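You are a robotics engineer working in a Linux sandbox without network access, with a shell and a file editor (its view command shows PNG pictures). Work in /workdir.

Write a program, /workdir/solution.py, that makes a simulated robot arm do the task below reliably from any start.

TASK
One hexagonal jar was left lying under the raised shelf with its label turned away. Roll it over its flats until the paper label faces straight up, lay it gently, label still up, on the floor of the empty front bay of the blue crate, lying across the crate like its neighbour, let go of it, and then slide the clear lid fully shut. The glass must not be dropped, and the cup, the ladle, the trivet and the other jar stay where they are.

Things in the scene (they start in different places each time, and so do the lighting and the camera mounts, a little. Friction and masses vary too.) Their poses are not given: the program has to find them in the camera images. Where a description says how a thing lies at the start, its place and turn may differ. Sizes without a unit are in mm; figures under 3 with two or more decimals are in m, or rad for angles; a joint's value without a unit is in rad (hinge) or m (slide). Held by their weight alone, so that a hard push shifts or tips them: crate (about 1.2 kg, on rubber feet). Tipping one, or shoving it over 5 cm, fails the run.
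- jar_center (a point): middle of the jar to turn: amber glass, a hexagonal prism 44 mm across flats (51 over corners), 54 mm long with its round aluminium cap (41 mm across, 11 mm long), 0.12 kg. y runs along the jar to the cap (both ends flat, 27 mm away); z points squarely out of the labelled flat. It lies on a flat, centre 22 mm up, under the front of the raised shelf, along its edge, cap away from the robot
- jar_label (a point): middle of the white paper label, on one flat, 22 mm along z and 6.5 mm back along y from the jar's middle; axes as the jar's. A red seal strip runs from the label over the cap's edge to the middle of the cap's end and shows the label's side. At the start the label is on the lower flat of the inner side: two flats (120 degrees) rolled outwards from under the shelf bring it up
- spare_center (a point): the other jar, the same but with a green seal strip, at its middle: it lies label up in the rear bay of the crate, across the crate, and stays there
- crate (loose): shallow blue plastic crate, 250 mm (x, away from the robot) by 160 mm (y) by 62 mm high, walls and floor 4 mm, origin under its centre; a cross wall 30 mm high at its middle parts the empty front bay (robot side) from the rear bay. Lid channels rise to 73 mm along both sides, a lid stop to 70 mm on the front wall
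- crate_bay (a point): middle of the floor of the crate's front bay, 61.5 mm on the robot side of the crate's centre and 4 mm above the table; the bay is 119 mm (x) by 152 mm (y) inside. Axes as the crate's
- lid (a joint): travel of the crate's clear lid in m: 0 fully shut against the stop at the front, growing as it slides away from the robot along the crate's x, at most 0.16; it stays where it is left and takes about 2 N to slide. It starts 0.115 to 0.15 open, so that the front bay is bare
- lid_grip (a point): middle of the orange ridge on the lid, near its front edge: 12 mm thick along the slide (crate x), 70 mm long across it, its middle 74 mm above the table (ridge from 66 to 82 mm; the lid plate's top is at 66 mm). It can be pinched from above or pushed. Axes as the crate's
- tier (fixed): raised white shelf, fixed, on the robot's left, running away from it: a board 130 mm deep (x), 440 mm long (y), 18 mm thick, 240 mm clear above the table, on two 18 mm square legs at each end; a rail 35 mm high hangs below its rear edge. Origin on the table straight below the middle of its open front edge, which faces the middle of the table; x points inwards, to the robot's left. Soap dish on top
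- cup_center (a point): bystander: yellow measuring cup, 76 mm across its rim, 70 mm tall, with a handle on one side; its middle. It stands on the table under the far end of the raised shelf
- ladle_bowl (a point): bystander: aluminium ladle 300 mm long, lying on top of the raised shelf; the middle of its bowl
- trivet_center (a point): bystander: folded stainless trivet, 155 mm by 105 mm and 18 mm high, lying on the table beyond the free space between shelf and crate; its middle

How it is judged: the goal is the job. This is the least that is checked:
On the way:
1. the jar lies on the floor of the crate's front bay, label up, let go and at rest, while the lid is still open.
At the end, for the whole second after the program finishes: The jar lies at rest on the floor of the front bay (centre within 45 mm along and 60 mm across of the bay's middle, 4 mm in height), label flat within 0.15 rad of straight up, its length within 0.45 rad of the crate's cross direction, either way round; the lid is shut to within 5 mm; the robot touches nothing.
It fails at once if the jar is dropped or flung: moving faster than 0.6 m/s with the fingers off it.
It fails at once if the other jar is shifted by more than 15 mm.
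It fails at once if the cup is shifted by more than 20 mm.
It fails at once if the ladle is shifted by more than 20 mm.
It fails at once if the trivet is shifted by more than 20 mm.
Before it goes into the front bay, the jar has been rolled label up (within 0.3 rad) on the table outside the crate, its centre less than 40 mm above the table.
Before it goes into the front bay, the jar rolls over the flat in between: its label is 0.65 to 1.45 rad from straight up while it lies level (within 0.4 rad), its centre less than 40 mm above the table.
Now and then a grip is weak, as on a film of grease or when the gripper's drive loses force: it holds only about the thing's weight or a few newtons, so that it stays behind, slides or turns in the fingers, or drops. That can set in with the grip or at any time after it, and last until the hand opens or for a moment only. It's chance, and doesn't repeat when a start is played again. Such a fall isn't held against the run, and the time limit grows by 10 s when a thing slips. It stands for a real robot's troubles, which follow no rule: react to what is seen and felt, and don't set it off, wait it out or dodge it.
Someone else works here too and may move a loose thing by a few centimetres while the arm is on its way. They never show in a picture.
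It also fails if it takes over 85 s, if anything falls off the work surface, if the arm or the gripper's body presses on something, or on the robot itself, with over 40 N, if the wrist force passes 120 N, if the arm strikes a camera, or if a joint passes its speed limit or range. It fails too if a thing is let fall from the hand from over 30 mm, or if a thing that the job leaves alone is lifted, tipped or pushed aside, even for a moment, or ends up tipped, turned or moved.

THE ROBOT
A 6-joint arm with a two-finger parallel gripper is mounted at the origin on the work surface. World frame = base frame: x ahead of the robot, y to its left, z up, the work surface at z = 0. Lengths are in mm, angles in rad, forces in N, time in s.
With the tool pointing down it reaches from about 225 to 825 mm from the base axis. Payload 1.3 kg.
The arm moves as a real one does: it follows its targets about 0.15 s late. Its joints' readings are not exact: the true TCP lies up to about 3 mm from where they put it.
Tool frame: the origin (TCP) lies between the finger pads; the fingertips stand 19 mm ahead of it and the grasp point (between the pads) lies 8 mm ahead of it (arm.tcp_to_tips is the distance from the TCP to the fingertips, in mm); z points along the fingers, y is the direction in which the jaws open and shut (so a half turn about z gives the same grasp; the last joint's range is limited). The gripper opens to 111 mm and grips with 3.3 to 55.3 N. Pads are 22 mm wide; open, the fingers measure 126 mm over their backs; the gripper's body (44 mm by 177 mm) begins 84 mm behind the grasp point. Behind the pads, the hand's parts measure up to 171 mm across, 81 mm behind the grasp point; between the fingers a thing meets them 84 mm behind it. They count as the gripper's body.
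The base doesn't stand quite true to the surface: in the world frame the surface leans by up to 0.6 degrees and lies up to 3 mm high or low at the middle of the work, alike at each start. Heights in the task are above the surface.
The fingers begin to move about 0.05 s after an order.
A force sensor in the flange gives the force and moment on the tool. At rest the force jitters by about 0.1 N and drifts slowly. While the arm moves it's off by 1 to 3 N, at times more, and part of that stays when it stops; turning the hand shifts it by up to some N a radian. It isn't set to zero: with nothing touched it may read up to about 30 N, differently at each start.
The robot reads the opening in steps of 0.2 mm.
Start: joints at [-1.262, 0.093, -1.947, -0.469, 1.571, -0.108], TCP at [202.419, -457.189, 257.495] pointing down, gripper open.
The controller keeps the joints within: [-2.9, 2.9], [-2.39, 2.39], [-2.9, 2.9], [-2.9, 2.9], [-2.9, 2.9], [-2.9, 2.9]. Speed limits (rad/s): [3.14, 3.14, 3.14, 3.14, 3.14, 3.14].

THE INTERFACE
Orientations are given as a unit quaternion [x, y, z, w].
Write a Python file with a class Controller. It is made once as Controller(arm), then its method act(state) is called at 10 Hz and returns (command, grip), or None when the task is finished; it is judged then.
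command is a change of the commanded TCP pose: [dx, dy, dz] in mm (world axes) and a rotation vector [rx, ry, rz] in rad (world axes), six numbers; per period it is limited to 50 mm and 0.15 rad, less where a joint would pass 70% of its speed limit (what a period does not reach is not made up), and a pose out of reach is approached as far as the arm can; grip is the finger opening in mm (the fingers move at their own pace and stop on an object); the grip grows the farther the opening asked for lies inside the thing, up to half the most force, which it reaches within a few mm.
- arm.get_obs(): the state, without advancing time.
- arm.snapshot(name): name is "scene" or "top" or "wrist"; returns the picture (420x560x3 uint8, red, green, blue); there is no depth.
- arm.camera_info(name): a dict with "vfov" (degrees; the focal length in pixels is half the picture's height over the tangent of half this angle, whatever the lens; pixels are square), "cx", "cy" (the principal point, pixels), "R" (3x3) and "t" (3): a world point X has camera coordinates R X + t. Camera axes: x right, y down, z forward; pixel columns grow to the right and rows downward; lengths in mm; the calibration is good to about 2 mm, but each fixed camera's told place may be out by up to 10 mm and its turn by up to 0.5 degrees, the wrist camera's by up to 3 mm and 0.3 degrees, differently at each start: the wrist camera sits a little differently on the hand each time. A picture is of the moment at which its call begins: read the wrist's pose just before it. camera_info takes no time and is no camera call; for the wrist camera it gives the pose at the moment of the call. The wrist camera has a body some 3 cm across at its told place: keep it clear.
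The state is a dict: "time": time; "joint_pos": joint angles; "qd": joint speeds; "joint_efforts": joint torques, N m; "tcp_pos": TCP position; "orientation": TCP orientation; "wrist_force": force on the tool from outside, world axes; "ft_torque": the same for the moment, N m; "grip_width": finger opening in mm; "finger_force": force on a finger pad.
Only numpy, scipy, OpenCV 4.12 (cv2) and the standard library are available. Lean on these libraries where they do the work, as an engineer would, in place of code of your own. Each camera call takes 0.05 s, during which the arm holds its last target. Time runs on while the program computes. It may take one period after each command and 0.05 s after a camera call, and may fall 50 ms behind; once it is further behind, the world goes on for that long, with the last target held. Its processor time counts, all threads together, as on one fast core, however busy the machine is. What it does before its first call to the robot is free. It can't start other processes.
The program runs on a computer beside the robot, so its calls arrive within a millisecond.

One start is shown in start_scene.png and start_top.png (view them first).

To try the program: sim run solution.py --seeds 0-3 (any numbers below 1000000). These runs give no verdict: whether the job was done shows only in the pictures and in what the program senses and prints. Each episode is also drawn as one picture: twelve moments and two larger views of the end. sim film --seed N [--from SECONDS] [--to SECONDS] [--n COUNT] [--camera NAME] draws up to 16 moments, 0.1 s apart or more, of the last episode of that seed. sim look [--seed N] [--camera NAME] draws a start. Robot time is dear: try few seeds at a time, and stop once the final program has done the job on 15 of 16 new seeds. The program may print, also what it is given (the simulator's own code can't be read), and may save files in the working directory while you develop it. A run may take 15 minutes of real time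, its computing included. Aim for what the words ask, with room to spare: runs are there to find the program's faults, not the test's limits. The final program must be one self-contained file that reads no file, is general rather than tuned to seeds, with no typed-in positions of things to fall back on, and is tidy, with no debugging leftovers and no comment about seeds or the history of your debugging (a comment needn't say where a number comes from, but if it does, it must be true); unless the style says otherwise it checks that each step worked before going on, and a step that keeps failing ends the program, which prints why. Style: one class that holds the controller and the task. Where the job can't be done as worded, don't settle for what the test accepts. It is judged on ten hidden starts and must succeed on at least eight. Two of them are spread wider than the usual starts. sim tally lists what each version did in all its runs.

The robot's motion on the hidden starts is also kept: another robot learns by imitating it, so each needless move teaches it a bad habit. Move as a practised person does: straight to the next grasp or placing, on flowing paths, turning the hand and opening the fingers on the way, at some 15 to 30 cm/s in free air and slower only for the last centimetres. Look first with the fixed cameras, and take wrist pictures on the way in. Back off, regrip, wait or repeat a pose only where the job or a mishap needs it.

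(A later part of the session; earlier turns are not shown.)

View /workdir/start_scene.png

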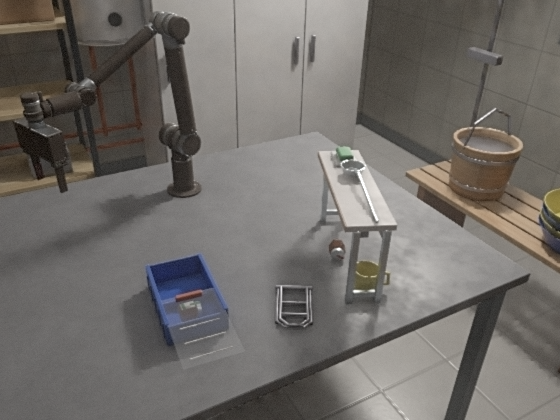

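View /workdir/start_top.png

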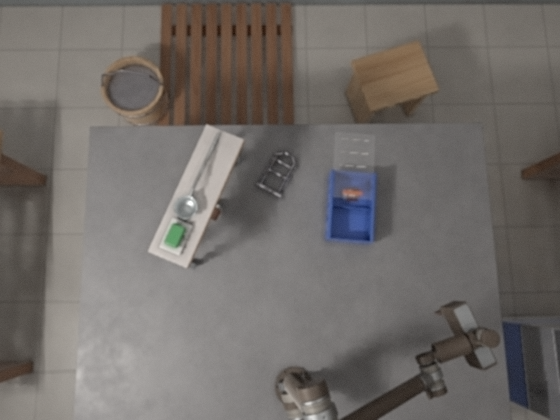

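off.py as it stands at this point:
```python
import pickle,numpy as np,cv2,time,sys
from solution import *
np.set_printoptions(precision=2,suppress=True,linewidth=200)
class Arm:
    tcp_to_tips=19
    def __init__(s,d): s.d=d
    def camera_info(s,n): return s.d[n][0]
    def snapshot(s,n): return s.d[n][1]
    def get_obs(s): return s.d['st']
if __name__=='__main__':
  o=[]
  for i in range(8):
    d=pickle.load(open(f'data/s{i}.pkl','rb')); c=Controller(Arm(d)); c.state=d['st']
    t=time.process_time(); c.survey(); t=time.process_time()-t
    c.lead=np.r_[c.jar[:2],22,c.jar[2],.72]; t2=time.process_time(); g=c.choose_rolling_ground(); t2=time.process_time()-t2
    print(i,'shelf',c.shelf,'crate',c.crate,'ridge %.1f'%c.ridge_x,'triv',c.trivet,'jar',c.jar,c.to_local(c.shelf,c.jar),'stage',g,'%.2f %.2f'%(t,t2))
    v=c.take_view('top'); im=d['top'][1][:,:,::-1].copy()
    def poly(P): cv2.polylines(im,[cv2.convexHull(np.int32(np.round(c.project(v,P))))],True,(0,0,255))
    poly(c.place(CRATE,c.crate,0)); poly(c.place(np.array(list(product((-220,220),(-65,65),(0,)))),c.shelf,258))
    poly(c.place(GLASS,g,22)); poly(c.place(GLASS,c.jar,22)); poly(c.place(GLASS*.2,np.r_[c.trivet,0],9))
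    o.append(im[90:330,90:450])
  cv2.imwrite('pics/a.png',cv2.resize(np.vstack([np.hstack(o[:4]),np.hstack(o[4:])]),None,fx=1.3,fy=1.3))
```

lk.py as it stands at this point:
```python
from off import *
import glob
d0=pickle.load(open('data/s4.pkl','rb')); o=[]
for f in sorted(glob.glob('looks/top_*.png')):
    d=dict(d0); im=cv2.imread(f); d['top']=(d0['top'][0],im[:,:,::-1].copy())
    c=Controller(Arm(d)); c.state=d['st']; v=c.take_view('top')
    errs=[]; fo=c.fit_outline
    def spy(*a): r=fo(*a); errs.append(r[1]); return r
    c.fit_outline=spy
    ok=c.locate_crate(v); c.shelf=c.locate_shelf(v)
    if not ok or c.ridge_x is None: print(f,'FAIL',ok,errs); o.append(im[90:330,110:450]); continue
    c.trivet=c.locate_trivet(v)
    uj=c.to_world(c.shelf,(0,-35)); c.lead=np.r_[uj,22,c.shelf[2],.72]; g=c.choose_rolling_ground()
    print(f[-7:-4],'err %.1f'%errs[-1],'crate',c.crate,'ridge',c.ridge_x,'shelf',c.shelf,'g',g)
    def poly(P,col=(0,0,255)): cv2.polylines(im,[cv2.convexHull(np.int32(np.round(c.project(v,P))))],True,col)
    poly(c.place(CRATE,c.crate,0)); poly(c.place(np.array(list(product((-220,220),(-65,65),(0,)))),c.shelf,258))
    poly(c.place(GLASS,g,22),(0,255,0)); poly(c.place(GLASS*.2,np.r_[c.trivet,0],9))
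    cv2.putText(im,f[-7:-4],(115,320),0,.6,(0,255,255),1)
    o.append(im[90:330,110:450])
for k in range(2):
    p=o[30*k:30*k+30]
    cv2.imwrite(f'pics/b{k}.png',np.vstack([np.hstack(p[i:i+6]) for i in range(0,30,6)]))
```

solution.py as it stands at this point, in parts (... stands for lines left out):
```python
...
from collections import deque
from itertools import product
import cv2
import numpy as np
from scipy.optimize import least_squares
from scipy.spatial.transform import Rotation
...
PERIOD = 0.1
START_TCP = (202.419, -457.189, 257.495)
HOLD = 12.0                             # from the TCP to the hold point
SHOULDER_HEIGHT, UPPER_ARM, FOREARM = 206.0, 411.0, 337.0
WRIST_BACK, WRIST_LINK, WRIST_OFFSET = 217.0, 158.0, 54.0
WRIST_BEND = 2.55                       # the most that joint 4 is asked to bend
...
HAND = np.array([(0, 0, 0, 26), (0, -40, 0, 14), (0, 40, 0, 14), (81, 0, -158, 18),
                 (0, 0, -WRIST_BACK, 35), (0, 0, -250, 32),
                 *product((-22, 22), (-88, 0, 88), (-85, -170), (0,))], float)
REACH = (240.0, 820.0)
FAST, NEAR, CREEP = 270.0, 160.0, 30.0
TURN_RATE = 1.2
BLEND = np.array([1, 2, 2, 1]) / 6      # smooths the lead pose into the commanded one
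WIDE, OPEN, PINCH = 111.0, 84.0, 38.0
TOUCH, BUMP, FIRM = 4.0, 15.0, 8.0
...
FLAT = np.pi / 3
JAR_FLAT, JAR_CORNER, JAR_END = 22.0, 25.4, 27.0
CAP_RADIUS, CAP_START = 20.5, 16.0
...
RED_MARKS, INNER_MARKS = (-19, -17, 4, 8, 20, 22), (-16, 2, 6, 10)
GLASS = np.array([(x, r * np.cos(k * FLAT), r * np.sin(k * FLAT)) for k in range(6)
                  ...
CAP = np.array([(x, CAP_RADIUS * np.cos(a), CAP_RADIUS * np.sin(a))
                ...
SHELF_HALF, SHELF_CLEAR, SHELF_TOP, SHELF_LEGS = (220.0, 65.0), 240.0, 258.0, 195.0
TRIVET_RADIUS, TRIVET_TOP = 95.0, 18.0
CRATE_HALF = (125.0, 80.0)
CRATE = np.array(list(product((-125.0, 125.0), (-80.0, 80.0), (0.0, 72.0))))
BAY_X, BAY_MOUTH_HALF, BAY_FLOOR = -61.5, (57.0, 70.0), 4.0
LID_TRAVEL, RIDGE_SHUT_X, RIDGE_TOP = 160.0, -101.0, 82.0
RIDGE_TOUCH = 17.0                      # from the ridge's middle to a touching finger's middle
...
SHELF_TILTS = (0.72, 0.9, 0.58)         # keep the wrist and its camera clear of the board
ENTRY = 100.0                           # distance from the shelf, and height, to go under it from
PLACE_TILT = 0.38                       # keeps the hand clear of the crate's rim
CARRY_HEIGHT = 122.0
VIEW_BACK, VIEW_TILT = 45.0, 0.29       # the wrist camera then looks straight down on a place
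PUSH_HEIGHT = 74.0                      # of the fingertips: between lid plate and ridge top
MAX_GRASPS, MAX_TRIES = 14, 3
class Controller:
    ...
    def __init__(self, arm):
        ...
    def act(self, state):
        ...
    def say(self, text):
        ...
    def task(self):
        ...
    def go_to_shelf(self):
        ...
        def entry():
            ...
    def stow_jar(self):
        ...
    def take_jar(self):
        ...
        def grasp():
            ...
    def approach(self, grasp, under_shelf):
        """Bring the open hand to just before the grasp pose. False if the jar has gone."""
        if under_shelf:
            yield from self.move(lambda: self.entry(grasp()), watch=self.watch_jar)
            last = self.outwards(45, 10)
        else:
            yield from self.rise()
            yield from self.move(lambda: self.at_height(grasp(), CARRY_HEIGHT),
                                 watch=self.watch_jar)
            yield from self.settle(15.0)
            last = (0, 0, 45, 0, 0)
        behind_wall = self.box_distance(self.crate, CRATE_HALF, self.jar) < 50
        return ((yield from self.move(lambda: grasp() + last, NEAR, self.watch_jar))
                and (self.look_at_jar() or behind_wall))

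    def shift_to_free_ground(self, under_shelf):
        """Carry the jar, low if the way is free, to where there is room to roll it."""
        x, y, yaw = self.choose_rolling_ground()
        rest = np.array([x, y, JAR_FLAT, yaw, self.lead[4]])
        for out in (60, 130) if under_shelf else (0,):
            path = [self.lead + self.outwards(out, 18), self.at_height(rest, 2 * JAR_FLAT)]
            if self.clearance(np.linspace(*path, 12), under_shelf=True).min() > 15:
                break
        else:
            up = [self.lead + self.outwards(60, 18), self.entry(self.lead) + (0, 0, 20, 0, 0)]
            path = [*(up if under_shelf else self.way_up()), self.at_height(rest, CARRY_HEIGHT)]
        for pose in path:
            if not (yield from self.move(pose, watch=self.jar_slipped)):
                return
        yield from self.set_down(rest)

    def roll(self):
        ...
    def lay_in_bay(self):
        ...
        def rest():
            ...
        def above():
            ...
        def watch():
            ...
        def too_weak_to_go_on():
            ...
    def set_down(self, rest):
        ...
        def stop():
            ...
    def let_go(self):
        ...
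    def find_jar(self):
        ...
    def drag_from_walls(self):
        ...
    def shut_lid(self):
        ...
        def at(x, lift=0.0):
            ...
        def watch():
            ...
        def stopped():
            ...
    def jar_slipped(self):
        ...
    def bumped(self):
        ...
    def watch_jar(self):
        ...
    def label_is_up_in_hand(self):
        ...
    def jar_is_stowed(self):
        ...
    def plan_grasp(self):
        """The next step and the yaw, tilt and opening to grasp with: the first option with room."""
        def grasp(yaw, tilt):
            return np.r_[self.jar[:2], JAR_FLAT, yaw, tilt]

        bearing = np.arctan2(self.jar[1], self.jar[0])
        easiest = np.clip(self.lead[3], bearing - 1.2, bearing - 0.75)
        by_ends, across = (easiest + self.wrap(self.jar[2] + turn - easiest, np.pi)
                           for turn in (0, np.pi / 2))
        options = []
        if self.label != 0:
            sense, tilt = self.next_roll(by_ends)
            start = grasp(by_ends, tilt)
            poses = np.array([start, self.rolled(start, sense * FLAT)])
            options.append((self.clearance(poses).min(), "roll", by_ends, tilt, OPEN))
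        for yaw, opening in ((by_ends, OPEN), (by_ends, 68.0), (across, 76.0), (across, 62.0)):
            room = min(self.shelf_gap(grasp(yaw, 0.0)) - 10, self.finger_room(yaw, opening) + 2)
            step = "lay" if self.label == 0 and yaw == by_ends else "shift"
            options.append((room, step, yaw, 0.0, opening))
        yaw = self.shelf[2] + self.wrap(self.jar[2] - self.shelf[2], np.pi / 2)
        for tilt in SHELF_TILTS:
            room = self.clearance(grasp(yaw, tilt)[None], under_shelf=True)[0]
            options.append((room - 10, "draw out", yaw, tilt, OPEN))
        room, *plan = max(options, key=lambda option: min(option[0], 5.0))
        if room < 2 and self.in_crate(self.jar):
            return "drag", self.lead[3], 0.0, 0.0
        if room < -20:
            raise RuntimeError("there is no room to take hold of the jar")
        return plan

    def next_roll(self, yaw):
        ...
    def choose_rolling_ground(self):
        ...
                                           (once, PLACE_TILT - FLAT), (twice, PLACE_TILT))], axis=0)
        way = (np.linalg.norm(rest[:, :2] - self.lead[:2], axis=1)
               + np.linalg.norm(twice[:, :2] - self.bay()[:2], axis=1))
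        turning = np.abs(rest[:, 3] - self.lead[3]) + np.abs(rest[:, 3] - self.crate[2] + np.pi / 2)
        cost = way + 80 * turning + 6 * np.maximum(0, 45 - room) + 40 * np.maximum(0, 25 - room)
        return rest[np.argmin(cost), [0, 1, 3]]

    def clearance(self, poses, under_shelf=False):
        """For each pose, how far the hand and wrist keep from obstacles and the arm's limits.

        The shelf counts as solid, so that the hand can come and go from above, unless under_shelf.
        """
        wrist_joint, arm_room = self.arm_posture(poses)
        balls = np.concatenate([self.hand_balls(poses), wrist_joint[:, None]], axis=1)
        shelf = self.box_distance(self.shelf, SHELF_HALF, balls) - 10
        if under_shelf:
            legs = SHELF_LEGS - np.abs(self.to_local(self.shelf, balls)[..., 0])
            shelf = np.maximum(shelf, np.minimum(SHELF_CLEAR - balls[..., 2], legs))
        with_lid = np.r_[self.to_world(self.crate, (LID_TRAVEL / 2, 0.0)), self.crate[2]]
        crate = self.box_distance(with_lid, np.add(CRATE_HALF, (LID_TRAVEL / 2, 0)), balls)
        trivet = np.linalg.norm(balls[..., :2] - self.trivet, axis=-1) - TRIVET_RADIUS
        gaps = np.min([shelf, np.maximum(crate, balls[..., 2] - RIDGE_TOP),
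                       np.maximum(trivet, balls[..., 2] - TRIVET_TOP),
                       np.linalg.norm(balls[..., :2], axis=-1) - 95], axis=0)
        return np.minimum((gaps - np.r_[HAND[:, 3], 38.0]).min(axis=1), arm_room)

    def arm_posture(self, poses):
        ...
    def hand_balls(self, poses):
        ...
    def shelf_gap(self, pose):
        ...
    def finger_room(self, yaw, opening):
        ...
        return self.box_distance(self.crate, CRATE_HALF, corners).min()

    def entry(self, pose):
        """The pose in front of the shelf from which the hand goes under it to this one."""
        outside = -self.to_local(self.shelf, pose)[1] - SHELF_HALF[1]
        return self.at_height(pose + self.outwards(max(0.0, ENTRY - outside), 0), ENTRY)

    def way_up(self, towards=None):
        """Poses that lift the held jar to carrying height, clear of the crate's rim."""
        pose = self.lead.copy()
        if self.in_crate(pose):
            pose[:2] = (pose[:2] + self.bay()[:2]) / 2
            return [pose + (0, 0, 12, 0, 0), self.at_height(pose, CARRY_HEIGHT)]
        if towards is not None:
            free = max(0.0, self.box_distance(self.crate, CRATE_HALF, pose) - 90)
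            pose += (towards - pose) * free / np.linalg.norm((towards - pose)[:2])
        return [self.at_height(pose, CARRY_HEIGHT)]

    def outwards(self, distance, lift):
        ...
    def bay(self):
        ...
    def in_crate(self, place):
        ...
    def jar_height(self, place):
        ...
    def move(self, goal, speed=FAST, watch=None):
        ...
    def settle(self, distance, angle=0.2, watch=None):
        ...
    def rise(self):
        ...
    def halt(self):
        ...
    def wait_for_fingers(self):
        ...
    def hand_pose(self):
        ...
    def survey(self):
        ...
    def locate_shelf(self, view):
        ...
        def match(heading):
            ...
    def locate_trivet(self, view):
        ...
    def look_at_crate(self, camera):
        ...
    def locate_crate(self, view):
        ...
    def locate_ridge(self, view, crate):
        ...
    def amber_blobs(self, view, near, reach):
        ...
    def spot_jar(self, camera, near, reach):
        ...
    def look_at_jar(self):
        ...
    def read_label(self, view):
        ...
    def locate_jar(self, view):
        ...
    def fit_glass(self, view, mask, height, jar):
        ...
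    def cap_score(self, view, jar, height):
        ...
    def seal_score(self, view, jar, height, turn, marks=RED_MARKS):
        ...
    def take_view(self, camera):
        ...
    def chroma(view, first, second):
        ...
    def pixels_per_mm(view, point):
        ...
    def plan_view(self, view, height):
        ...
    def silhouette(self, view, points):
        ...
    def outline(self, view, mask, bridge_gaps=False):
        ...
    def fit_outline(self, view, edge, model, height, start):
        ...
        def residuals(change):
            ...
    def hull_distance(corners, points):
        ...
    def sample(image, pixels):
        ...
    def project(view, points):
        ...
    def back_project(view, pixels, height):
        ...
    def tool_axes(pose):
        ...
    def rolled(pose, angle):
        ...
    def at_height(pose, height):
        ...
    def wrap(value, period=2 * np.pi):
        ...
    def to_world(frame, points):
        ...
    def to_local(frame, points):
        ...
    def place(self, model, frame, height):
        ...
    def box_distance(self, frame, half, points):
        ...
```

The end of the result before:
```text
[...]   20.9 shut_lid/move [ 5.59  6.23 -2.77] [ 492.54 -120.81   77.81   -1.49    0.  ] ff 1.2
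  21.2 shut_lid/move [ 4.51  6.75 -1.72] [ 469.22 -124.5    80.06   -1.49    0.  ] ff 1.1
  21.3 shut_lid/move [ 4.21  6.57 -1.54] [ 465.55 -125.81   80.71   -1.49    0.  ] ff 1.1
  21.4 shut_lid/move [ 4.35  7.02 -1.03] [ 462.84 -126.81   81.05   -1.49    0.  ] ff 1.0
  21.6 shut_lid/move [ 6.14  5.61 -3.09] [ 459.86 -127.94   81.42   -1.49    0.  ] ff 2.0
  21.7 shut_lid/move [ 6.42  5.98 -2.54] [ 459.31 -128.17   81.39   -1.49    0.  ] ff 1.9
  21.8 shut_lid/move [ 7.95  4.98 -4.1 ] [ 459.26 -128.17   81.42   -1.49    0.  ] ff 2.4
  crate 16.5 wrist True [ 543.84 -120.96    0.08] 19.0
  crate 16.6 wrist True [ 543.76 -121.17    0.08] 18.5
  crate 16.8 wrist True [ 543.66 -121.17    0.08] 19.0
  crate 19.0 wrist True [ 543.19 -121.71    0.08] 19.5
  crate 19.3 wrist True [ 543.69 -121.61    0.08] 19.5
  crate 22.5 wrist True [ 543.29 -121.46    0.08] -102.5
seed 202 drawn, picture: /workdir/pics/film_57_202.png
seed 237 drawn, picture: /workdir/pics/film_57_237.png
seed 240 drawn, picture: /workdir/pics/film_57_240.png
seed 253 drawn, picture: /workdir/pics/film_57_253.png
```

```bash
cd /workdir; for s in 202 237 240 253; do sim film --seed $s --n 2 --camera top; done
```

```text
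picture: /workdir/pics/part_1_202.png
picture: /workdir/pics/part_2_237.png
picture: /workdir/pics/part_3_240.png
picture: /workdir/pics/part_4_253.png
```

```bash
cd /workdir; python3 -c "
import cv2,numpy as np
o=[cv2.imread(f'pics/part_{i+1}_{s}.png') for i,s in enumerate((202,237,240,253))]
print(o[0].shape); cv2.imwrite('pics/a.png',np.vstack(o))"
```

View /workdir/pics/a.png

```text
(450, 1200, 3)
```

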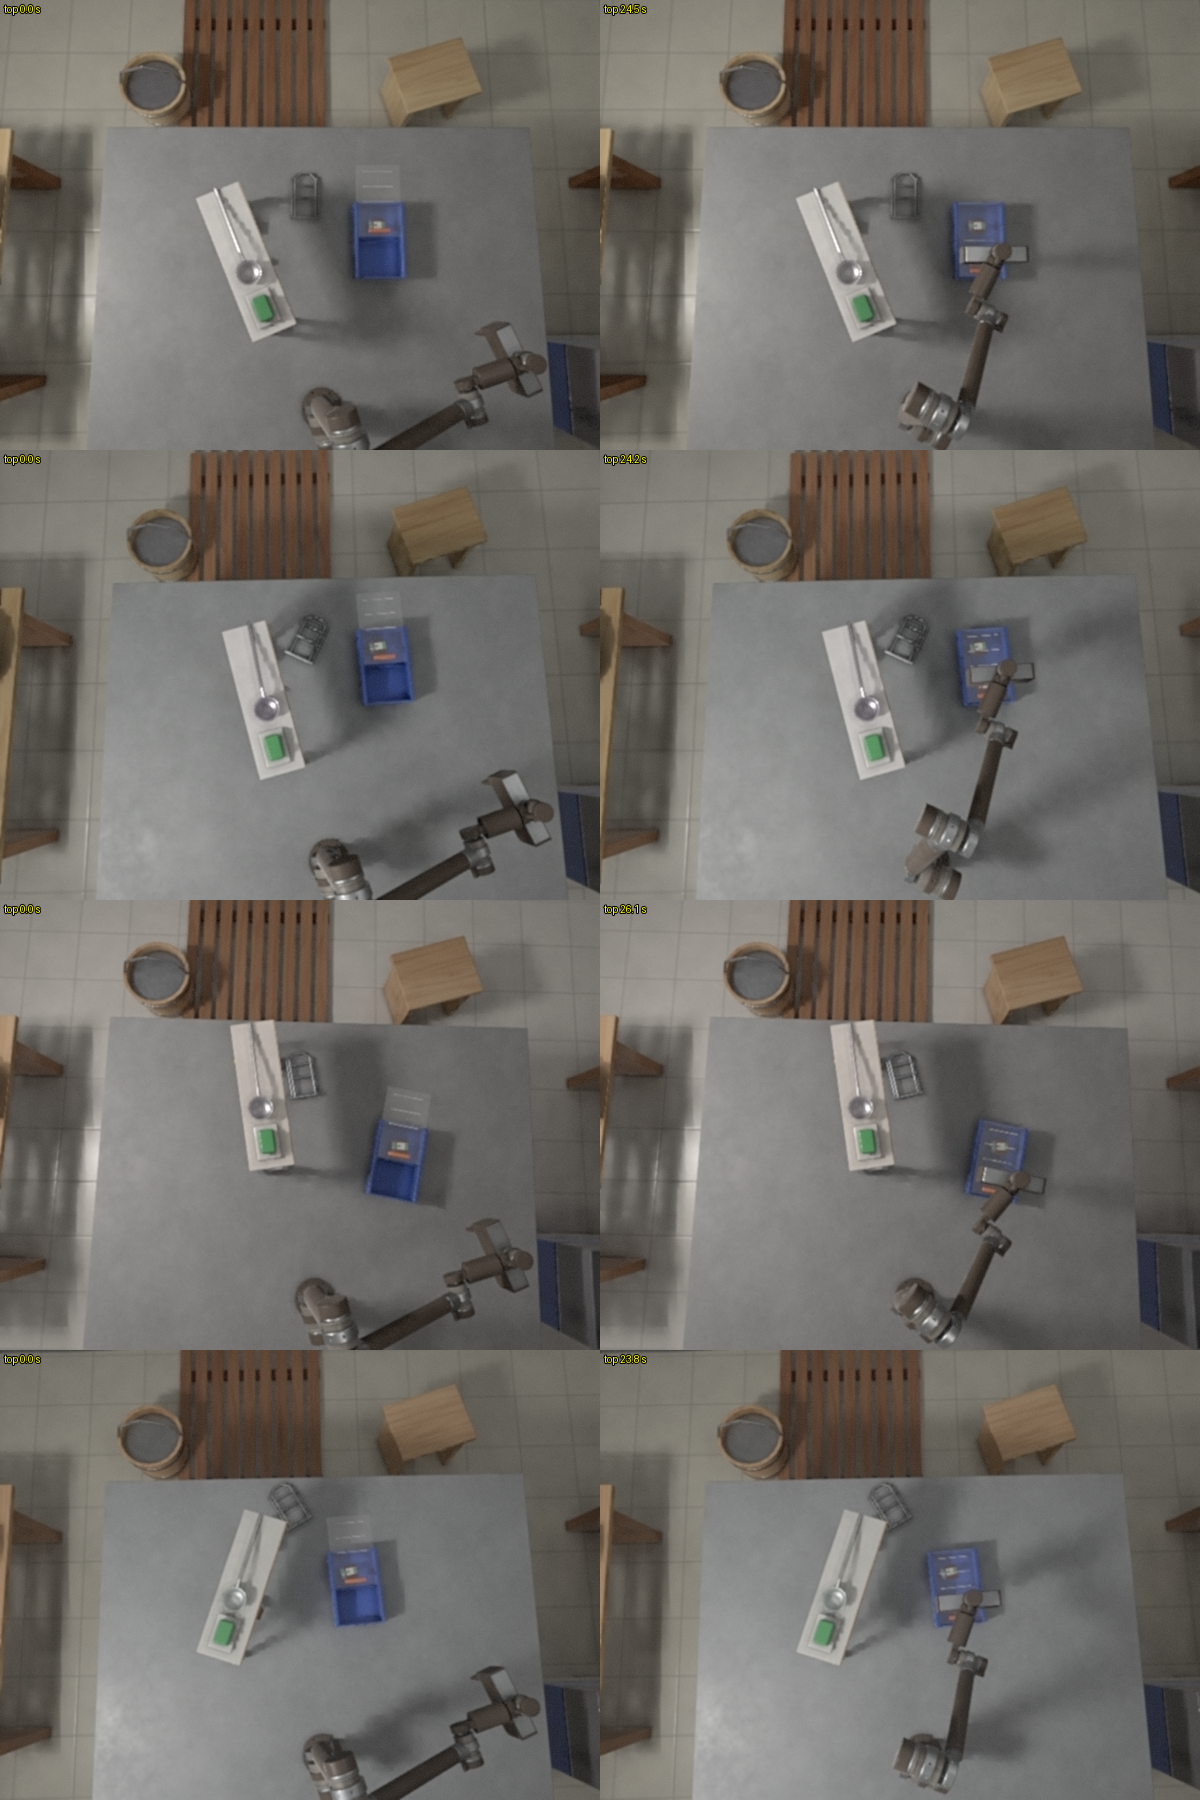

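```bash
cd /workdir; cat show.py; python3 show.py 47205 l 2.5 8 | cut -c1-200; python3 - <<'E'
from off import *
log,pics=pickle.load(open('data/run_47205.pkl','rb')); print(pics[-1]['pre'])
E
python3 show.py 47205 p 2.0 9
```

View /workdir/pics/a.png

```text
from off import *
import glob,os
tag=sys.argv[1]; mode=sys.argv[2]; t0=float(sys.argv[3]) if len(sys.argv)>3 else 0; t1=float(sys.argv[4]) if len(sys.argv)>4 else 999
log,pics=pickle.load(open(f'data/run_{tag}.pkl','rb'))
if 'l' in mode:
    f0=log[0]['st']['wrist_force']
    for l in log:
        s=l['st']
        if t0<=s['time']<=t1: print('%5.2f'%s['time'],l['ph'][-34:].ljust(34),' '.join('%.0f'%x for x in l['pose'][:3]),'%.2f %.2f |'%tuple(l['pose'][3:]),' '.join('%.1f'%x for x in (l['lead']-l['pose'])[:3]),'| F',' '.join('%.1f'%x for x in s['wrist_force']-f0),'| w %.1f f %.1f'%(s['grip_width'],s['finger_force']))
if 'p' in mode:
    o=[]
    for p in pics:
        if not(t0<=p['st']['time']<=t1) or 'kind' not in p: continue
        c=Controller(Arm({p['cam']:(p['info'],p['im']),'st':p['st']})); c.__dict__.update(p['pre']); v=c.take_view(p['cam']); im=p['im'][:,:,::-1].copy()
        im[cv2.morphologyEx(np.uint8(v['hidden']),cv2.MORPH_GRADIENT,np.ones((2,2)))>0]=(255,255,0)
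        def poly(P,col=(0,255,0)): cv2.polylines(im,[cv2.convexHull(np.int32(np.round(c.project(v,P))))],True,col)
        txt='%.1f %s %s'%(p['st']['time'],p['kind'],p['ok'])
        if p['kind']=='jar':
            h=c.jar_height(p['jar']); poly(c.place(GLASS,p['jar'],h)); poly(c.place(CAP,p['jar'],h),(0,255,255)); txt+=' L%s'%p['label']; print(txt,p['jar'])
        if p['kind']=='crate': poly(c.place(CRATE,p['crate'],0)); print(txt,p['crate'],p['ridge'])
        cv2.putText(im,txt,(5,25),0,.8,(0,0,255),2); o.append(im)
    while len(o)%5: o.append(o[0]*0)
    m=np.vstack([np.hstack(o[i:i+5]) for i in range(0,len(o),5)]); cv2.imwrite('pics/a.png',cv2.resize(m,None,fx=.7,fy=.7,interpolation=cv2.INTER_AREA))
 2.55 go_to_shelf/move                   564 -93 142 -0.48 0.55 | 70.7 73.1 -27.7 | F 10.9 -6.5 0.3 | w 83.9 f 0.0
 2.70 go_to_shelf/move                   586 -68 133 -0.34 0.58 | 66.4 65.7 -25.8 | F 11.9 -3.9 -0.9 | w 83.9 f 0.0
 2.80 go_to_shelf/move                   601 -53 127 -0.25 0.61 | 69.3 68.7 -27.0 | F 12.7 -3.6 -1.2 | w 83.9 f 0.0
 2.90 stow_jar/take_jar/approach/move    617 -39 120 -0.15 0.63 | 57.6 55.7 -20.1 | F 12.8 -3.8 -1.2 | w 83.9 f 0.0
 3.05 stow_jar/take_jar/approach/move    638 -16 111 -0.02 0.66 | 34.3 45.5 -20.9 | F 14.1 -2.4 -1.5 | w 83.9 f 0.0
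 3.15 stow_jar/take_jar/approach/move    651 -2 106 0.07 0.68 | 19.4 44.6 -25.6 | F 12.6 -2.7 -2.4 | w 83.9 f 0.0
 3.25 stow_jar/take_jar/approach/move    662 10 101 0.15 0.70 | 6.5 45.5 -30.3 | F 14.2 -1.3 -1.2 | w 83.9 f 0.0
 3.40 stow_jar/take_jar/approach/move    669 27 94 0.21 0.71 | -2.3 42.0 -32.7 | F 15.3 -0.2 -0.6 | w 83.9 f 0.0
 3.50 stow_jar/take_jar/approach/move    670 34 88 0.23 0.72 | -4.7 47.6 -36.5 | F 13.6 0.2 -0.6 | w 83.9 f 0.0
 3.60 stow_jar/take_jar/approach/move    672 41 82 0.23 0.71 | -9.0 53.9 -40.4 | F 14.2 -1.5 -0.1 | w 83.9 f 0.0
 3.75 stow_jar/take_jar/approach/move    670 54 70 0.23 0.72 | -8.4 54.4 -37.5 | F 14.3 -1.5 -2.1 | w 83.9 f 0.0
 3.85 stow_jar/take_jar/move             670 65 62 0.23 0.71 | -10.1 58.0 -33.7 | F 13.8 -1.8 -1.2 | w 83.9 f 0.0
 4.00 stow_jar/take_jar/move             666 84 50 0.24 0.72 | -9.4 54.4 -24.6 | F 13.9 -1.2 -2.1 | w 83.9 f 0.0
 4.10 stow_jar/take_jar/move             665 95 43 0.24 0.72 | -10.5 57.7 -21.0 | F 15.0 -1.5 -0.1 | w 83.9 f 0.0
 4.20 stow_jar/take_jar/settle           663 107 35 0.25 0.72 | -8.2 46.2 -13.4 | F 15.4 -1.6 -1.9 | w 83.9 f 0.0
 4.30 stow_jar/take_jar/settle           661 121 30 0.25 0.72 | -6.3 31.8 -8.4 | F 15.4 -1.0 -2.0 | w 83.9 f 0.0
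 4.40 stow_jar/take_jar/settle           658 135 27 0.26 0.72 | -3.7 17.3 -4.6 | F 13.9 0.3 -1.5 | w 83.9 f 0.0
 4.50 stow_jar/take_jar/wait_for_fingers 656 149 24 0.26 0.72 | -0.9 4.0 -2.0 | F 13.2 -0.6 -1.7 | w 83.9 f 0.0
 4.65 stow_jar/take_jar/wait_for_fingers 654 154 22 0.26 0.72 | 0.3 -1.6 -0.5 | F 14.2 -0.6 -2.5 | w 80.5 f 0.0
 4.75 stow_jar/take_jar/wait_for_fingers 655 152 22 0.26 0.72 | -0.4 0.9 -0.3 | F 13.4 -0.8 -1.7 | w 66.8 f 0.0
 4.85 stow_jar/shift_to_free_ground/move 655 150 22 0.25 0.72 | 2.4 -16.7 5.8 | F 14.0 -0.3 -1.1 | w 54.0 f 27.6
 4.95 stow_jar/shift_to_free_ground/move 656 150 22 0.25 0.72 | 5.6 -36.2 11.9 | F 13.7 -0.1 -1.3 | w 54.0 f 27.6
 5.05 stow_jar/shift_to_free_ground/move 655 150 22 0.26 0.72 | 9.3 -56.5 17.8 | F 14.0 -0.4 -0.8 | w 54.0 f 27.6
 5.15 stow_jar/shift_to_free_ground/move 653 150 22 0.27 0.73 | 14.1 -75.3 37.9 | F 14.5 0.9 0.7 | w 54.0 f 27.6
 5.25 stow_jar/shift_to_free_ground/move 653 139 22 0.27 0.73 | 17.5 -83.5 57.7 | F 13.8 1.2 -0.4 | w 54.0 f 27.6
 5.35 stow_jar/shift_to_free_ground/move 655 117 25 0.27 0.72 | 18.9 -80.4 74.6 | F 14.2 0.4 -3.3 | w 54.0 f 27.6
 5.45 stow_jar/shift_to_free_ground/move 658 97 36 0.26 0.73 | 18.4 -80.0 83.8 | F 14.3 1.0 -3.2 | w 54.0 f 27.6
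 5.55 stow_jar/shift_to_free_ground/move 662 79 51 0.27 0.73 | 9.9 -68.3 68.9 | F 14.2 0.5 -3.2 | w 54.0 f 27.6
 5.65 stow_jar/shift_to_free_ground/move 666 60 70 0.26 0.73 | 1.0 -56.3 50.7 | F 13.4 0.6 -2.5 | w 54.0 f 27.6
 5.75 stow_jar/shift_to_free_ground/move 669 42 88 0.25 0.73 | -7.2 -44.4 33.0 | F 14.4 -0.7 -1.5 | w 54.0 f 27.6
 5.85 stow_jar/shift_to_free_ground/move 671 24 103 0.20 0.72 | -14.4 -33.7 17.9 | F 15.0 -1.1 -3.5 | w 54.0 f 27.6
 5.95 stow_jar/shift_to_free_ground/move 672 9 114 0.11 0.72 | -20.0 -24.4 7.3 | F 14.2 -3.1 -2.9 | w 54.0 f 27.6
 6.05 stow_jar/shift_to_free_ground/move 667 0 114 0.00 0.71 | -20.1 -22.7 6.8 | F 14.2 -0.8 -2.6 | w 54.0 f 27.6
 6.15 stow_jar/shift_to_free_ground/move 662 -6 114 -0.11 0.71 | -20.4 -23.4 6.7 | F 15.3 -2.1 -2.4 | w 54.0 f 27.6
 6.25 stow_jar/shift_to_free_ground/move 657 -13 115 -0.24 0.71 | -20.5 -22.3 6.7 | F 13.7 -4.1 -2.0 | w 54.0 f 27.6
 6.35 stow_jar/shift_to_free_ground/move 652 -20 115 -0.36 0.71 | -20.6 -22.2 6.7 | F 13.1 -4.7 -3.1 | w 54.0 f 27.6
 6.45 stow_jar/shift_to_free_ground/move 648 -26 115 -0.48 0.71 | -20.7 -22.6 6.3 | F 13.4 -4.5 -3.2 | w 54.0 f 27.6
 6.55 stow_jar/shift_to_free_ground/move 643 -33 119 -0.60 0.71 | -20.9 -22.5 3.1 | F 11.7 -6.1 -4.2 | w 54.0 f 27.6
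 6.65 stow_jar/shift_to_free_ground/move 639 -39 123 -0.72 0.71 | -21.9 -22.5 -1.1 | F 11.0 -6.5 -1.6 | w 54.0 f 27.6
 6.75 shift_to_free_ground/set_down/move 633 -46 123 -0.84 0.71 | -16.5 -16.1 -16.4 | F 11.8 -5.3 -2.7 | w 54.0 f 27.6
 6.85 shift_to_free_ground/set_down/move 629 -53 124 -0.96 0.72 | -11.7 -9.0 -32.1 | F 10.3 -5.9 -2.4 | w 54.0 f 27.6
 6.95 shift_to_free_ground/set_down/move 624 -60 122 -1.07 0.72 | -7.2 -1.5 -45.8 | F 9.8 -6.5 -2.5 | w 54.0 f 27.6
 7.05 shift_to_free_ground/set_down/move 621 -64 117 -1.14 0.72 | -4.2 2.4 -55.8 | F 7.8 -7.4 -2.4 | w 54.0 f 27.6
 7.15 shift_to_free_ground/set_down/move 619 -67 107 -1.18 0.72 | -2.6 4.8 -61.0 | F 8.6 -6.3 -2.3 | w 54.0 f 27.6
 7.25 shift_to_free_ground/set_down/move 619 -68 94 -1.20 0.72 | -1.7 5.6 -62.6 | F 8.9 -8.2 -1.6 | w 54.0 f 27.6
 7.35 shift_to_free_ground/set_down/move 617 -67 77 -1.21 0.72 | 0.2 5.4 -49.0 | F 8.7 -7.6 -2.5 | w 54.0 f 27.6
 7.45 shift_to_free_ground/set_down/move 616 -67 62 -1.21 0.72 | 0.9 5.3 -36.2 | F 8.6 -7.3 -3.1 | w 54.0 f 27.6
 7.55 shift_to_free_ground/set_down/move 616 -67 48 -1.21 0.72 | 1.0 5.3 -25.3 | F 7.9 -6.6 -3.2 | w 54.0 f 27.6
 7.65 shift_to_free_ground/set_down/move 616 -67 38 -1.21 0.72 | 1.0 5.3 -17.5 | F 7.4 -7.7 -3.0 | w 54.0 f 27.6
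 7.75 shift_to_free_ground/set_down/move 616 -66 31 -1.21 0.72 | 0.6 4.2 -13.5 | F 8.6 -8.2 -2.8 | w 54.0 f 27.6
 7.85 shift_to_free_ground/set_down/move 617 -65 27 -1.20 0.72 | 0.2 2.6 -11.9 | F 8.8 -7.4 -2.6 | w 54.0 f 27.6
 7.95 ift_to_free_ground/set_down/settle 617 -63 24 -1.20 0.72 | 0.1 1.3 -8.5 | F 9.8 -7.0 -1.9 | w 54.0 f 27.6
{'jar': array([ 392.93, -253.23,   -1.75]), 'label': 0, 'jar_seen': True, 'heading_known': True, 'held_turn': None, 'table_tints': {'top': array([1.02, 1.  , 0.98], dtype=float32), 'scene': array([1.02, 1.  , 0.98], dtype=float32), 'wrist': array([1.02, 1.  , 0.98], dtype=float32)}, 'crate': array([ 455.09, -262.56,   -0.17]), 'shelf': array([620.  , 175.  ,   0.16]), 'trivet': array([740.,  50.]), 'ridge_x': None}
2.2 jar False L-2 [648.99 144.87   0.16]
2.5 jar False L-2 [648.99 144.87   0.16]
2.9 jar True L-2 [652.89 151.16   0.23]
3.2 jar True L-2 [654.22 152.25   0.24]
3.6 jar True L-2 [654.66 152.86   0.25]
3.9 jar True L-2 [654.7  152.77   0.26]
8.4 jar True L-2 [623.24 -61.1   -1.19]
```

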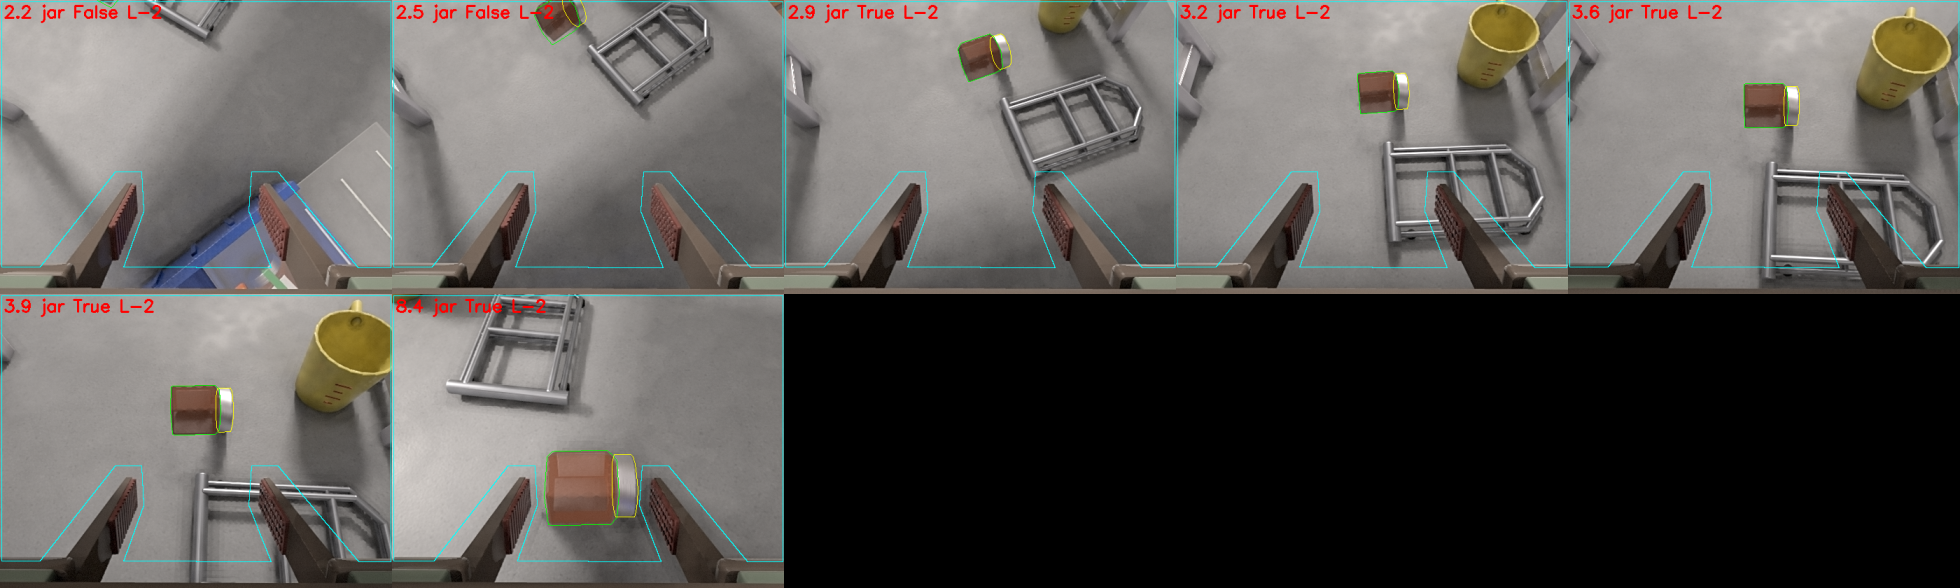

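```bash
cd /workdir; cp solution.py v12.py; python3 - <<'E'
s=open('solution.py').read()
def r(a,b):
    global s
    assert s.count(a)==1,a
    s=s.replace(a,b)
r("""            last = self.outwards(45, 10)
""","""            last = self.ramp(45)
""")
r("""        for out in (60, 130) if under_shelf else (0,):
            path = [self.lead + self.outwards(out, 18), self.at_height(rest, 2 * JAR_FLAT)]
            if self.clearance(np.linspace(*path, 12), under_shelf=True).min() > 15:
                break
        else:
            up = [self.lead + self.outwards(60, 18), self.entry(self.lead) + (0, 0, 20, 0, 0)]
""","""        lifted = self.lead + (self.ramp(60) if under_shelf else (0, 0, 18, 0, 0))
        for farther in (0, 70) if under_shelf else (0,):
            path = [lifted, lifted + self.outwards(farther, 0), self.at_height(rest, 2 * JAR_FLAT)]
            if self.clearance(np.linspace(*path[1:], 12), under_shelf=True).min() > 15:
                break
        else:
            up = [lifted, self.entry(self.lead) + (0, 0, 20, 0, 0)]
""")
r("""            room = self.clearance(grasp(yaw, tilt)[None], under_shelf=True)[0]
""","""            poses = grasp(yaw, tilt) + np.linspace(0, self.ramp(45), 8)
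            room = self.clearance(poses, under_shelf=True, over_trivet=True).min()
""")
r("def clearance(self, poses, under_shelf=False):","def clearance(self, poses, under_shelf=False, over_trivet=False):")
r("""        The shelf counts as solid, so that the hand can come and go from above, unless under_shelf.
""","""        The shelf counts as solid, so that the hand can come and go from above, unless under_shelf.
        over_trivet leaves out the trivet, for a way that is known to pass over it.
""")
r("""        trivet = np.linalg.norm(balls[..., :2] - self.trivet, axis=-1) - TRIVET_RADIUS
        gaps = np.min([shelf, np.maximum(crate, balls[..., 2] - RIDGE_TOP),
                       np.maximum(trivet, balls[..., 2] - TRIVET_TOP),
                       np.linalg.norm(balls[..., :2], axis=-1) - 95], axis=0)
""","""        gaps = np.min([shelf, np.maximum(crate, balls[..., 2] - RIDGE_TOP),
                       np.linalg.norm(balls[..., :2], axis=-1) - 95], axis=0)
        if not over_trivet:
            trivet = np.linalg.norm(balls[..., :2] - self.trivet, axis=-1) - TRIVET_RADIUS
            gaps = np.minimum(gaps, np.maximum(trivet, balls[..., 2] - TRIVET_TOP))
""")
r("""    def way_up(self, towards=None):""","""    def ramp(self, distance):
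        \"\"\"Change of pose from the jar out from under the shelf: steep if the trivet lies there.\"\"\"
        outside = self.jar[:2] + self.outwards(45, 0)[:2]
        steep = np.linalg.norm(outside - self.trivet) < TRIVET_RADIUS + 55
        return self.outwards(distance, distance * (0.9 if steep else 0.27))

    def way_up(self, towards=None):""")
open('solution.py','w').write(s)
E
cat > lk2.py <<'E'
from off import *
import glob,pickle,os
import v12
d0=pickle.load(open('data/s4.pkl','rb'))
if not os.path.exists('data/lay.pkl'):
    L=[]
    for f in sorted(glob.glob('looks/top_*.png')):
        d=dict(d0); im=cv2.imread(f); d['top']=(d0['top'][0],im[:,:,::-1].copy())
        c=Controller(Arm(d)); c.state=d['st']; v=c.take_view('top'); c.locate_crate(v); c.shelf=c.locate_shelf(v); L.append((f[-7:-4],c.shelf,c.crate,c.locate_trivet(v)))
    pickle.dump(L,open('data/lay.pkl','wb'))
for n,sh,cr,tr in pickle.load(open('data/lay.pkl','rb')):
    row=[]
    for x in(-90,-30,35):
        res=[]
        for K in (v12.Controller,Controller):
            c=K(None); c.shelf,c.crate,c.trivet=sh,cr,tr; c.jar=np.r_[c.to_world(sh,(x,-30)),sh[2]]; c.lead=np.r_[c.jar[:2],100,sh[2],.72]
            try: p=c.plan_grasp(); res.append(p[2] if p[0]=='draw out' else p[0])
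            except RuntimeError: res.append('STOP')
        st=c.ramp(45)[2]>20
        room=c.clearance(np.r_[c.jar[:2],22,sh[2],res[1] if isinstance(res[1],float) else .72]+np.linspace(0,c.ramp(45),8),True,True).min()
        row.append(f"{res[0]}>{res[1]}{'S' if st else ' '} {room:3.0f}".ljust(18))
    print(n,*row)
E
python3 lk2.py
```

```text
200 0.72>0.72   17     0.72>0.72   19     0.72>0.72   19    
201 0.72>0.72   17     0.72>0.72   19     0.72>0.72   19    
202 0.9>0.9   17       0.9>0.9   30       0.9>0.9   33      
203 0.72>0.72   17     0.72>0.72   19     0.72>0.72   19    
204 0.72>0.72   17     0.72>0.72   19     0.72>0.72   19    
205 0.72>0.72   17     0.72>0.72   19     0.72>0.72   19    
206 0.72>0.72   17     0.72>0.72   19     0.72>0.72   19    
207 0.72>0.72   17     0.72>0.72   19     0.72>0.72   19    
208 0.72>0.72   17     0.72>0.72   19     0.72>0.72   19    
209 0.72>0.72   17     0.72>0.72   19     0.72>0.72   19    
210 0.72>0.72   17     0.72>0.72   19     0.72>0.72   19    
211 0.72>0.72   17     0.72>0.72   19     0.72>0.9S  27     
212 0.72>0.72   17     0.72>0.72   19     0.72>0.72   19    
213 0.72>0.72   17     0.72>0.72   19     0.72>0.72   19    
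214 0.72>0.72   15     0.72>0.72   17     0.72>0.72   19    
215 0.72>0.72   17     0.72>0.72   19     0.72>0.72   19    
216 0.9>0.9   17       0.9>0.9   33       0.72>0.72   18    
217 0.72>0.72   17     0.72>0.72   19     0.72>0.72   19    
218 0.72>0.72   17     0.72>0.72   19     0.72>0.72   19    
219 0.72>0.72   17     0.72>0.72   19     0.72>0.72   19    
220 0.72>0.72   17     0.72>0.72   19     0.72>0.72   19    
221 0.72>0.72   17     0.72>0.72   19     0.72>0.72   19    
222 0.72>0.72   17     0.72>0.72   19     0.72>0.72   19    
223 0.72>0.72   17     0.72>0.72   19     0.72>0.72   19    
224 0.72>0.72   17     0.72>0.72   19     0.72>0.72   19    
225 0.72>0.72   17     0.72>0.72   19     0.72>0.9S  27     
226 0.72>0.72   17     0.72>0.72   19     0.72>0.72   19    
227 0.72>0.72   17     0.72>0.72   19     0.72>0.72   19    
228 0.72>0.72   17     0.72>0.72   19     0.72>0.72   19    
229 0.72>0.72   17     0.72>0.72   19     0.72>0.72   19    
230 0.72>0.72   17     0.72>0.72   19     0.72>0.72   19    
231 0.72>0.72   17     0.72>0.72   19     0.72>0.72   19    
232 0.72>0.72   17     0.72>0.72   19     0.72>0.72   19    
233 0.72>0.72   17     0.72>0.72   19     0.72>0.72   19    
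234 0.72>0.72   17     0.72>0.72   19     0.72>0.72   19    
235 0.72>0.72   17     0.72>0.72   19     0.72>0.72   19    
236 0.72>0.72   17     0.72>0.72   19     0.72>0.72   19    
237 0.9>0.9   17       0.9>0.9   31       0.9>0.9   33      
238 0.72>0.72   17     0.72>0.72   19     0.72>0.72   19    
239 0.72>0.72   17     0.72>0.72   19     0.72>0.72   19    
240 0.72>0.72   17     0.72>0.9S  27      0.72>0.9S  27     
241 0.72>0.72   17     0.72>0.72   19     0.72>0.72   19    
242 0.72>0.72   17     0.72>0.72   19     0.72>0.72   19    
243 0.72>0.72   17     0.72>0.72   19     0.72>0.72   19    
244 0.72>0.72   17     0.72>0.72   19     0.72>0.72   19    
245 0.72>0.72   17     0.72>0.72   19     0.72>0.72   19    
246 0.72>0.72   17     0.72>0.72   19     0.72>0.72   19    
247 0.72>0.72   17     0.72>0.72   19     0.72>0.72   19    
248 0.72>0.72   17     0.72>0.72   19     0.72>0.72   19    
249 0.72>0.72   17     0.72>0.72   19     0.72>0.72   19    
250 0.72>0.72   17     0.72>0.72   19     0.72>0.72   19    
251 0.58>0.58   11     0.72>0.72   19     0.72>0.72   19    
252 0.72>0.72   17     0.72>0.72   19     0.72>0.72   19    
253 0.72>0.72   17     0.72>0.72   19     0.72>0.72   19    
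254 0.72>0.72   17     0.72>0.72   19     0.72>0.9S  27     
255 0.72>0.72   17     0.72>0.72   19     0.72>0.72   19    
256 0.72>0.72   17     0.72>0.72   19     0.72>0.72   19    
257 0.72>0.72   17     0.72>0.72   19     0.72>0.72   19    
258 0.72>0.72   17     0.72>0.72   19     0.72>0.72   19    
259 0.72>0.72   17     0.72>0.72   19     0.72>0.72   19
```

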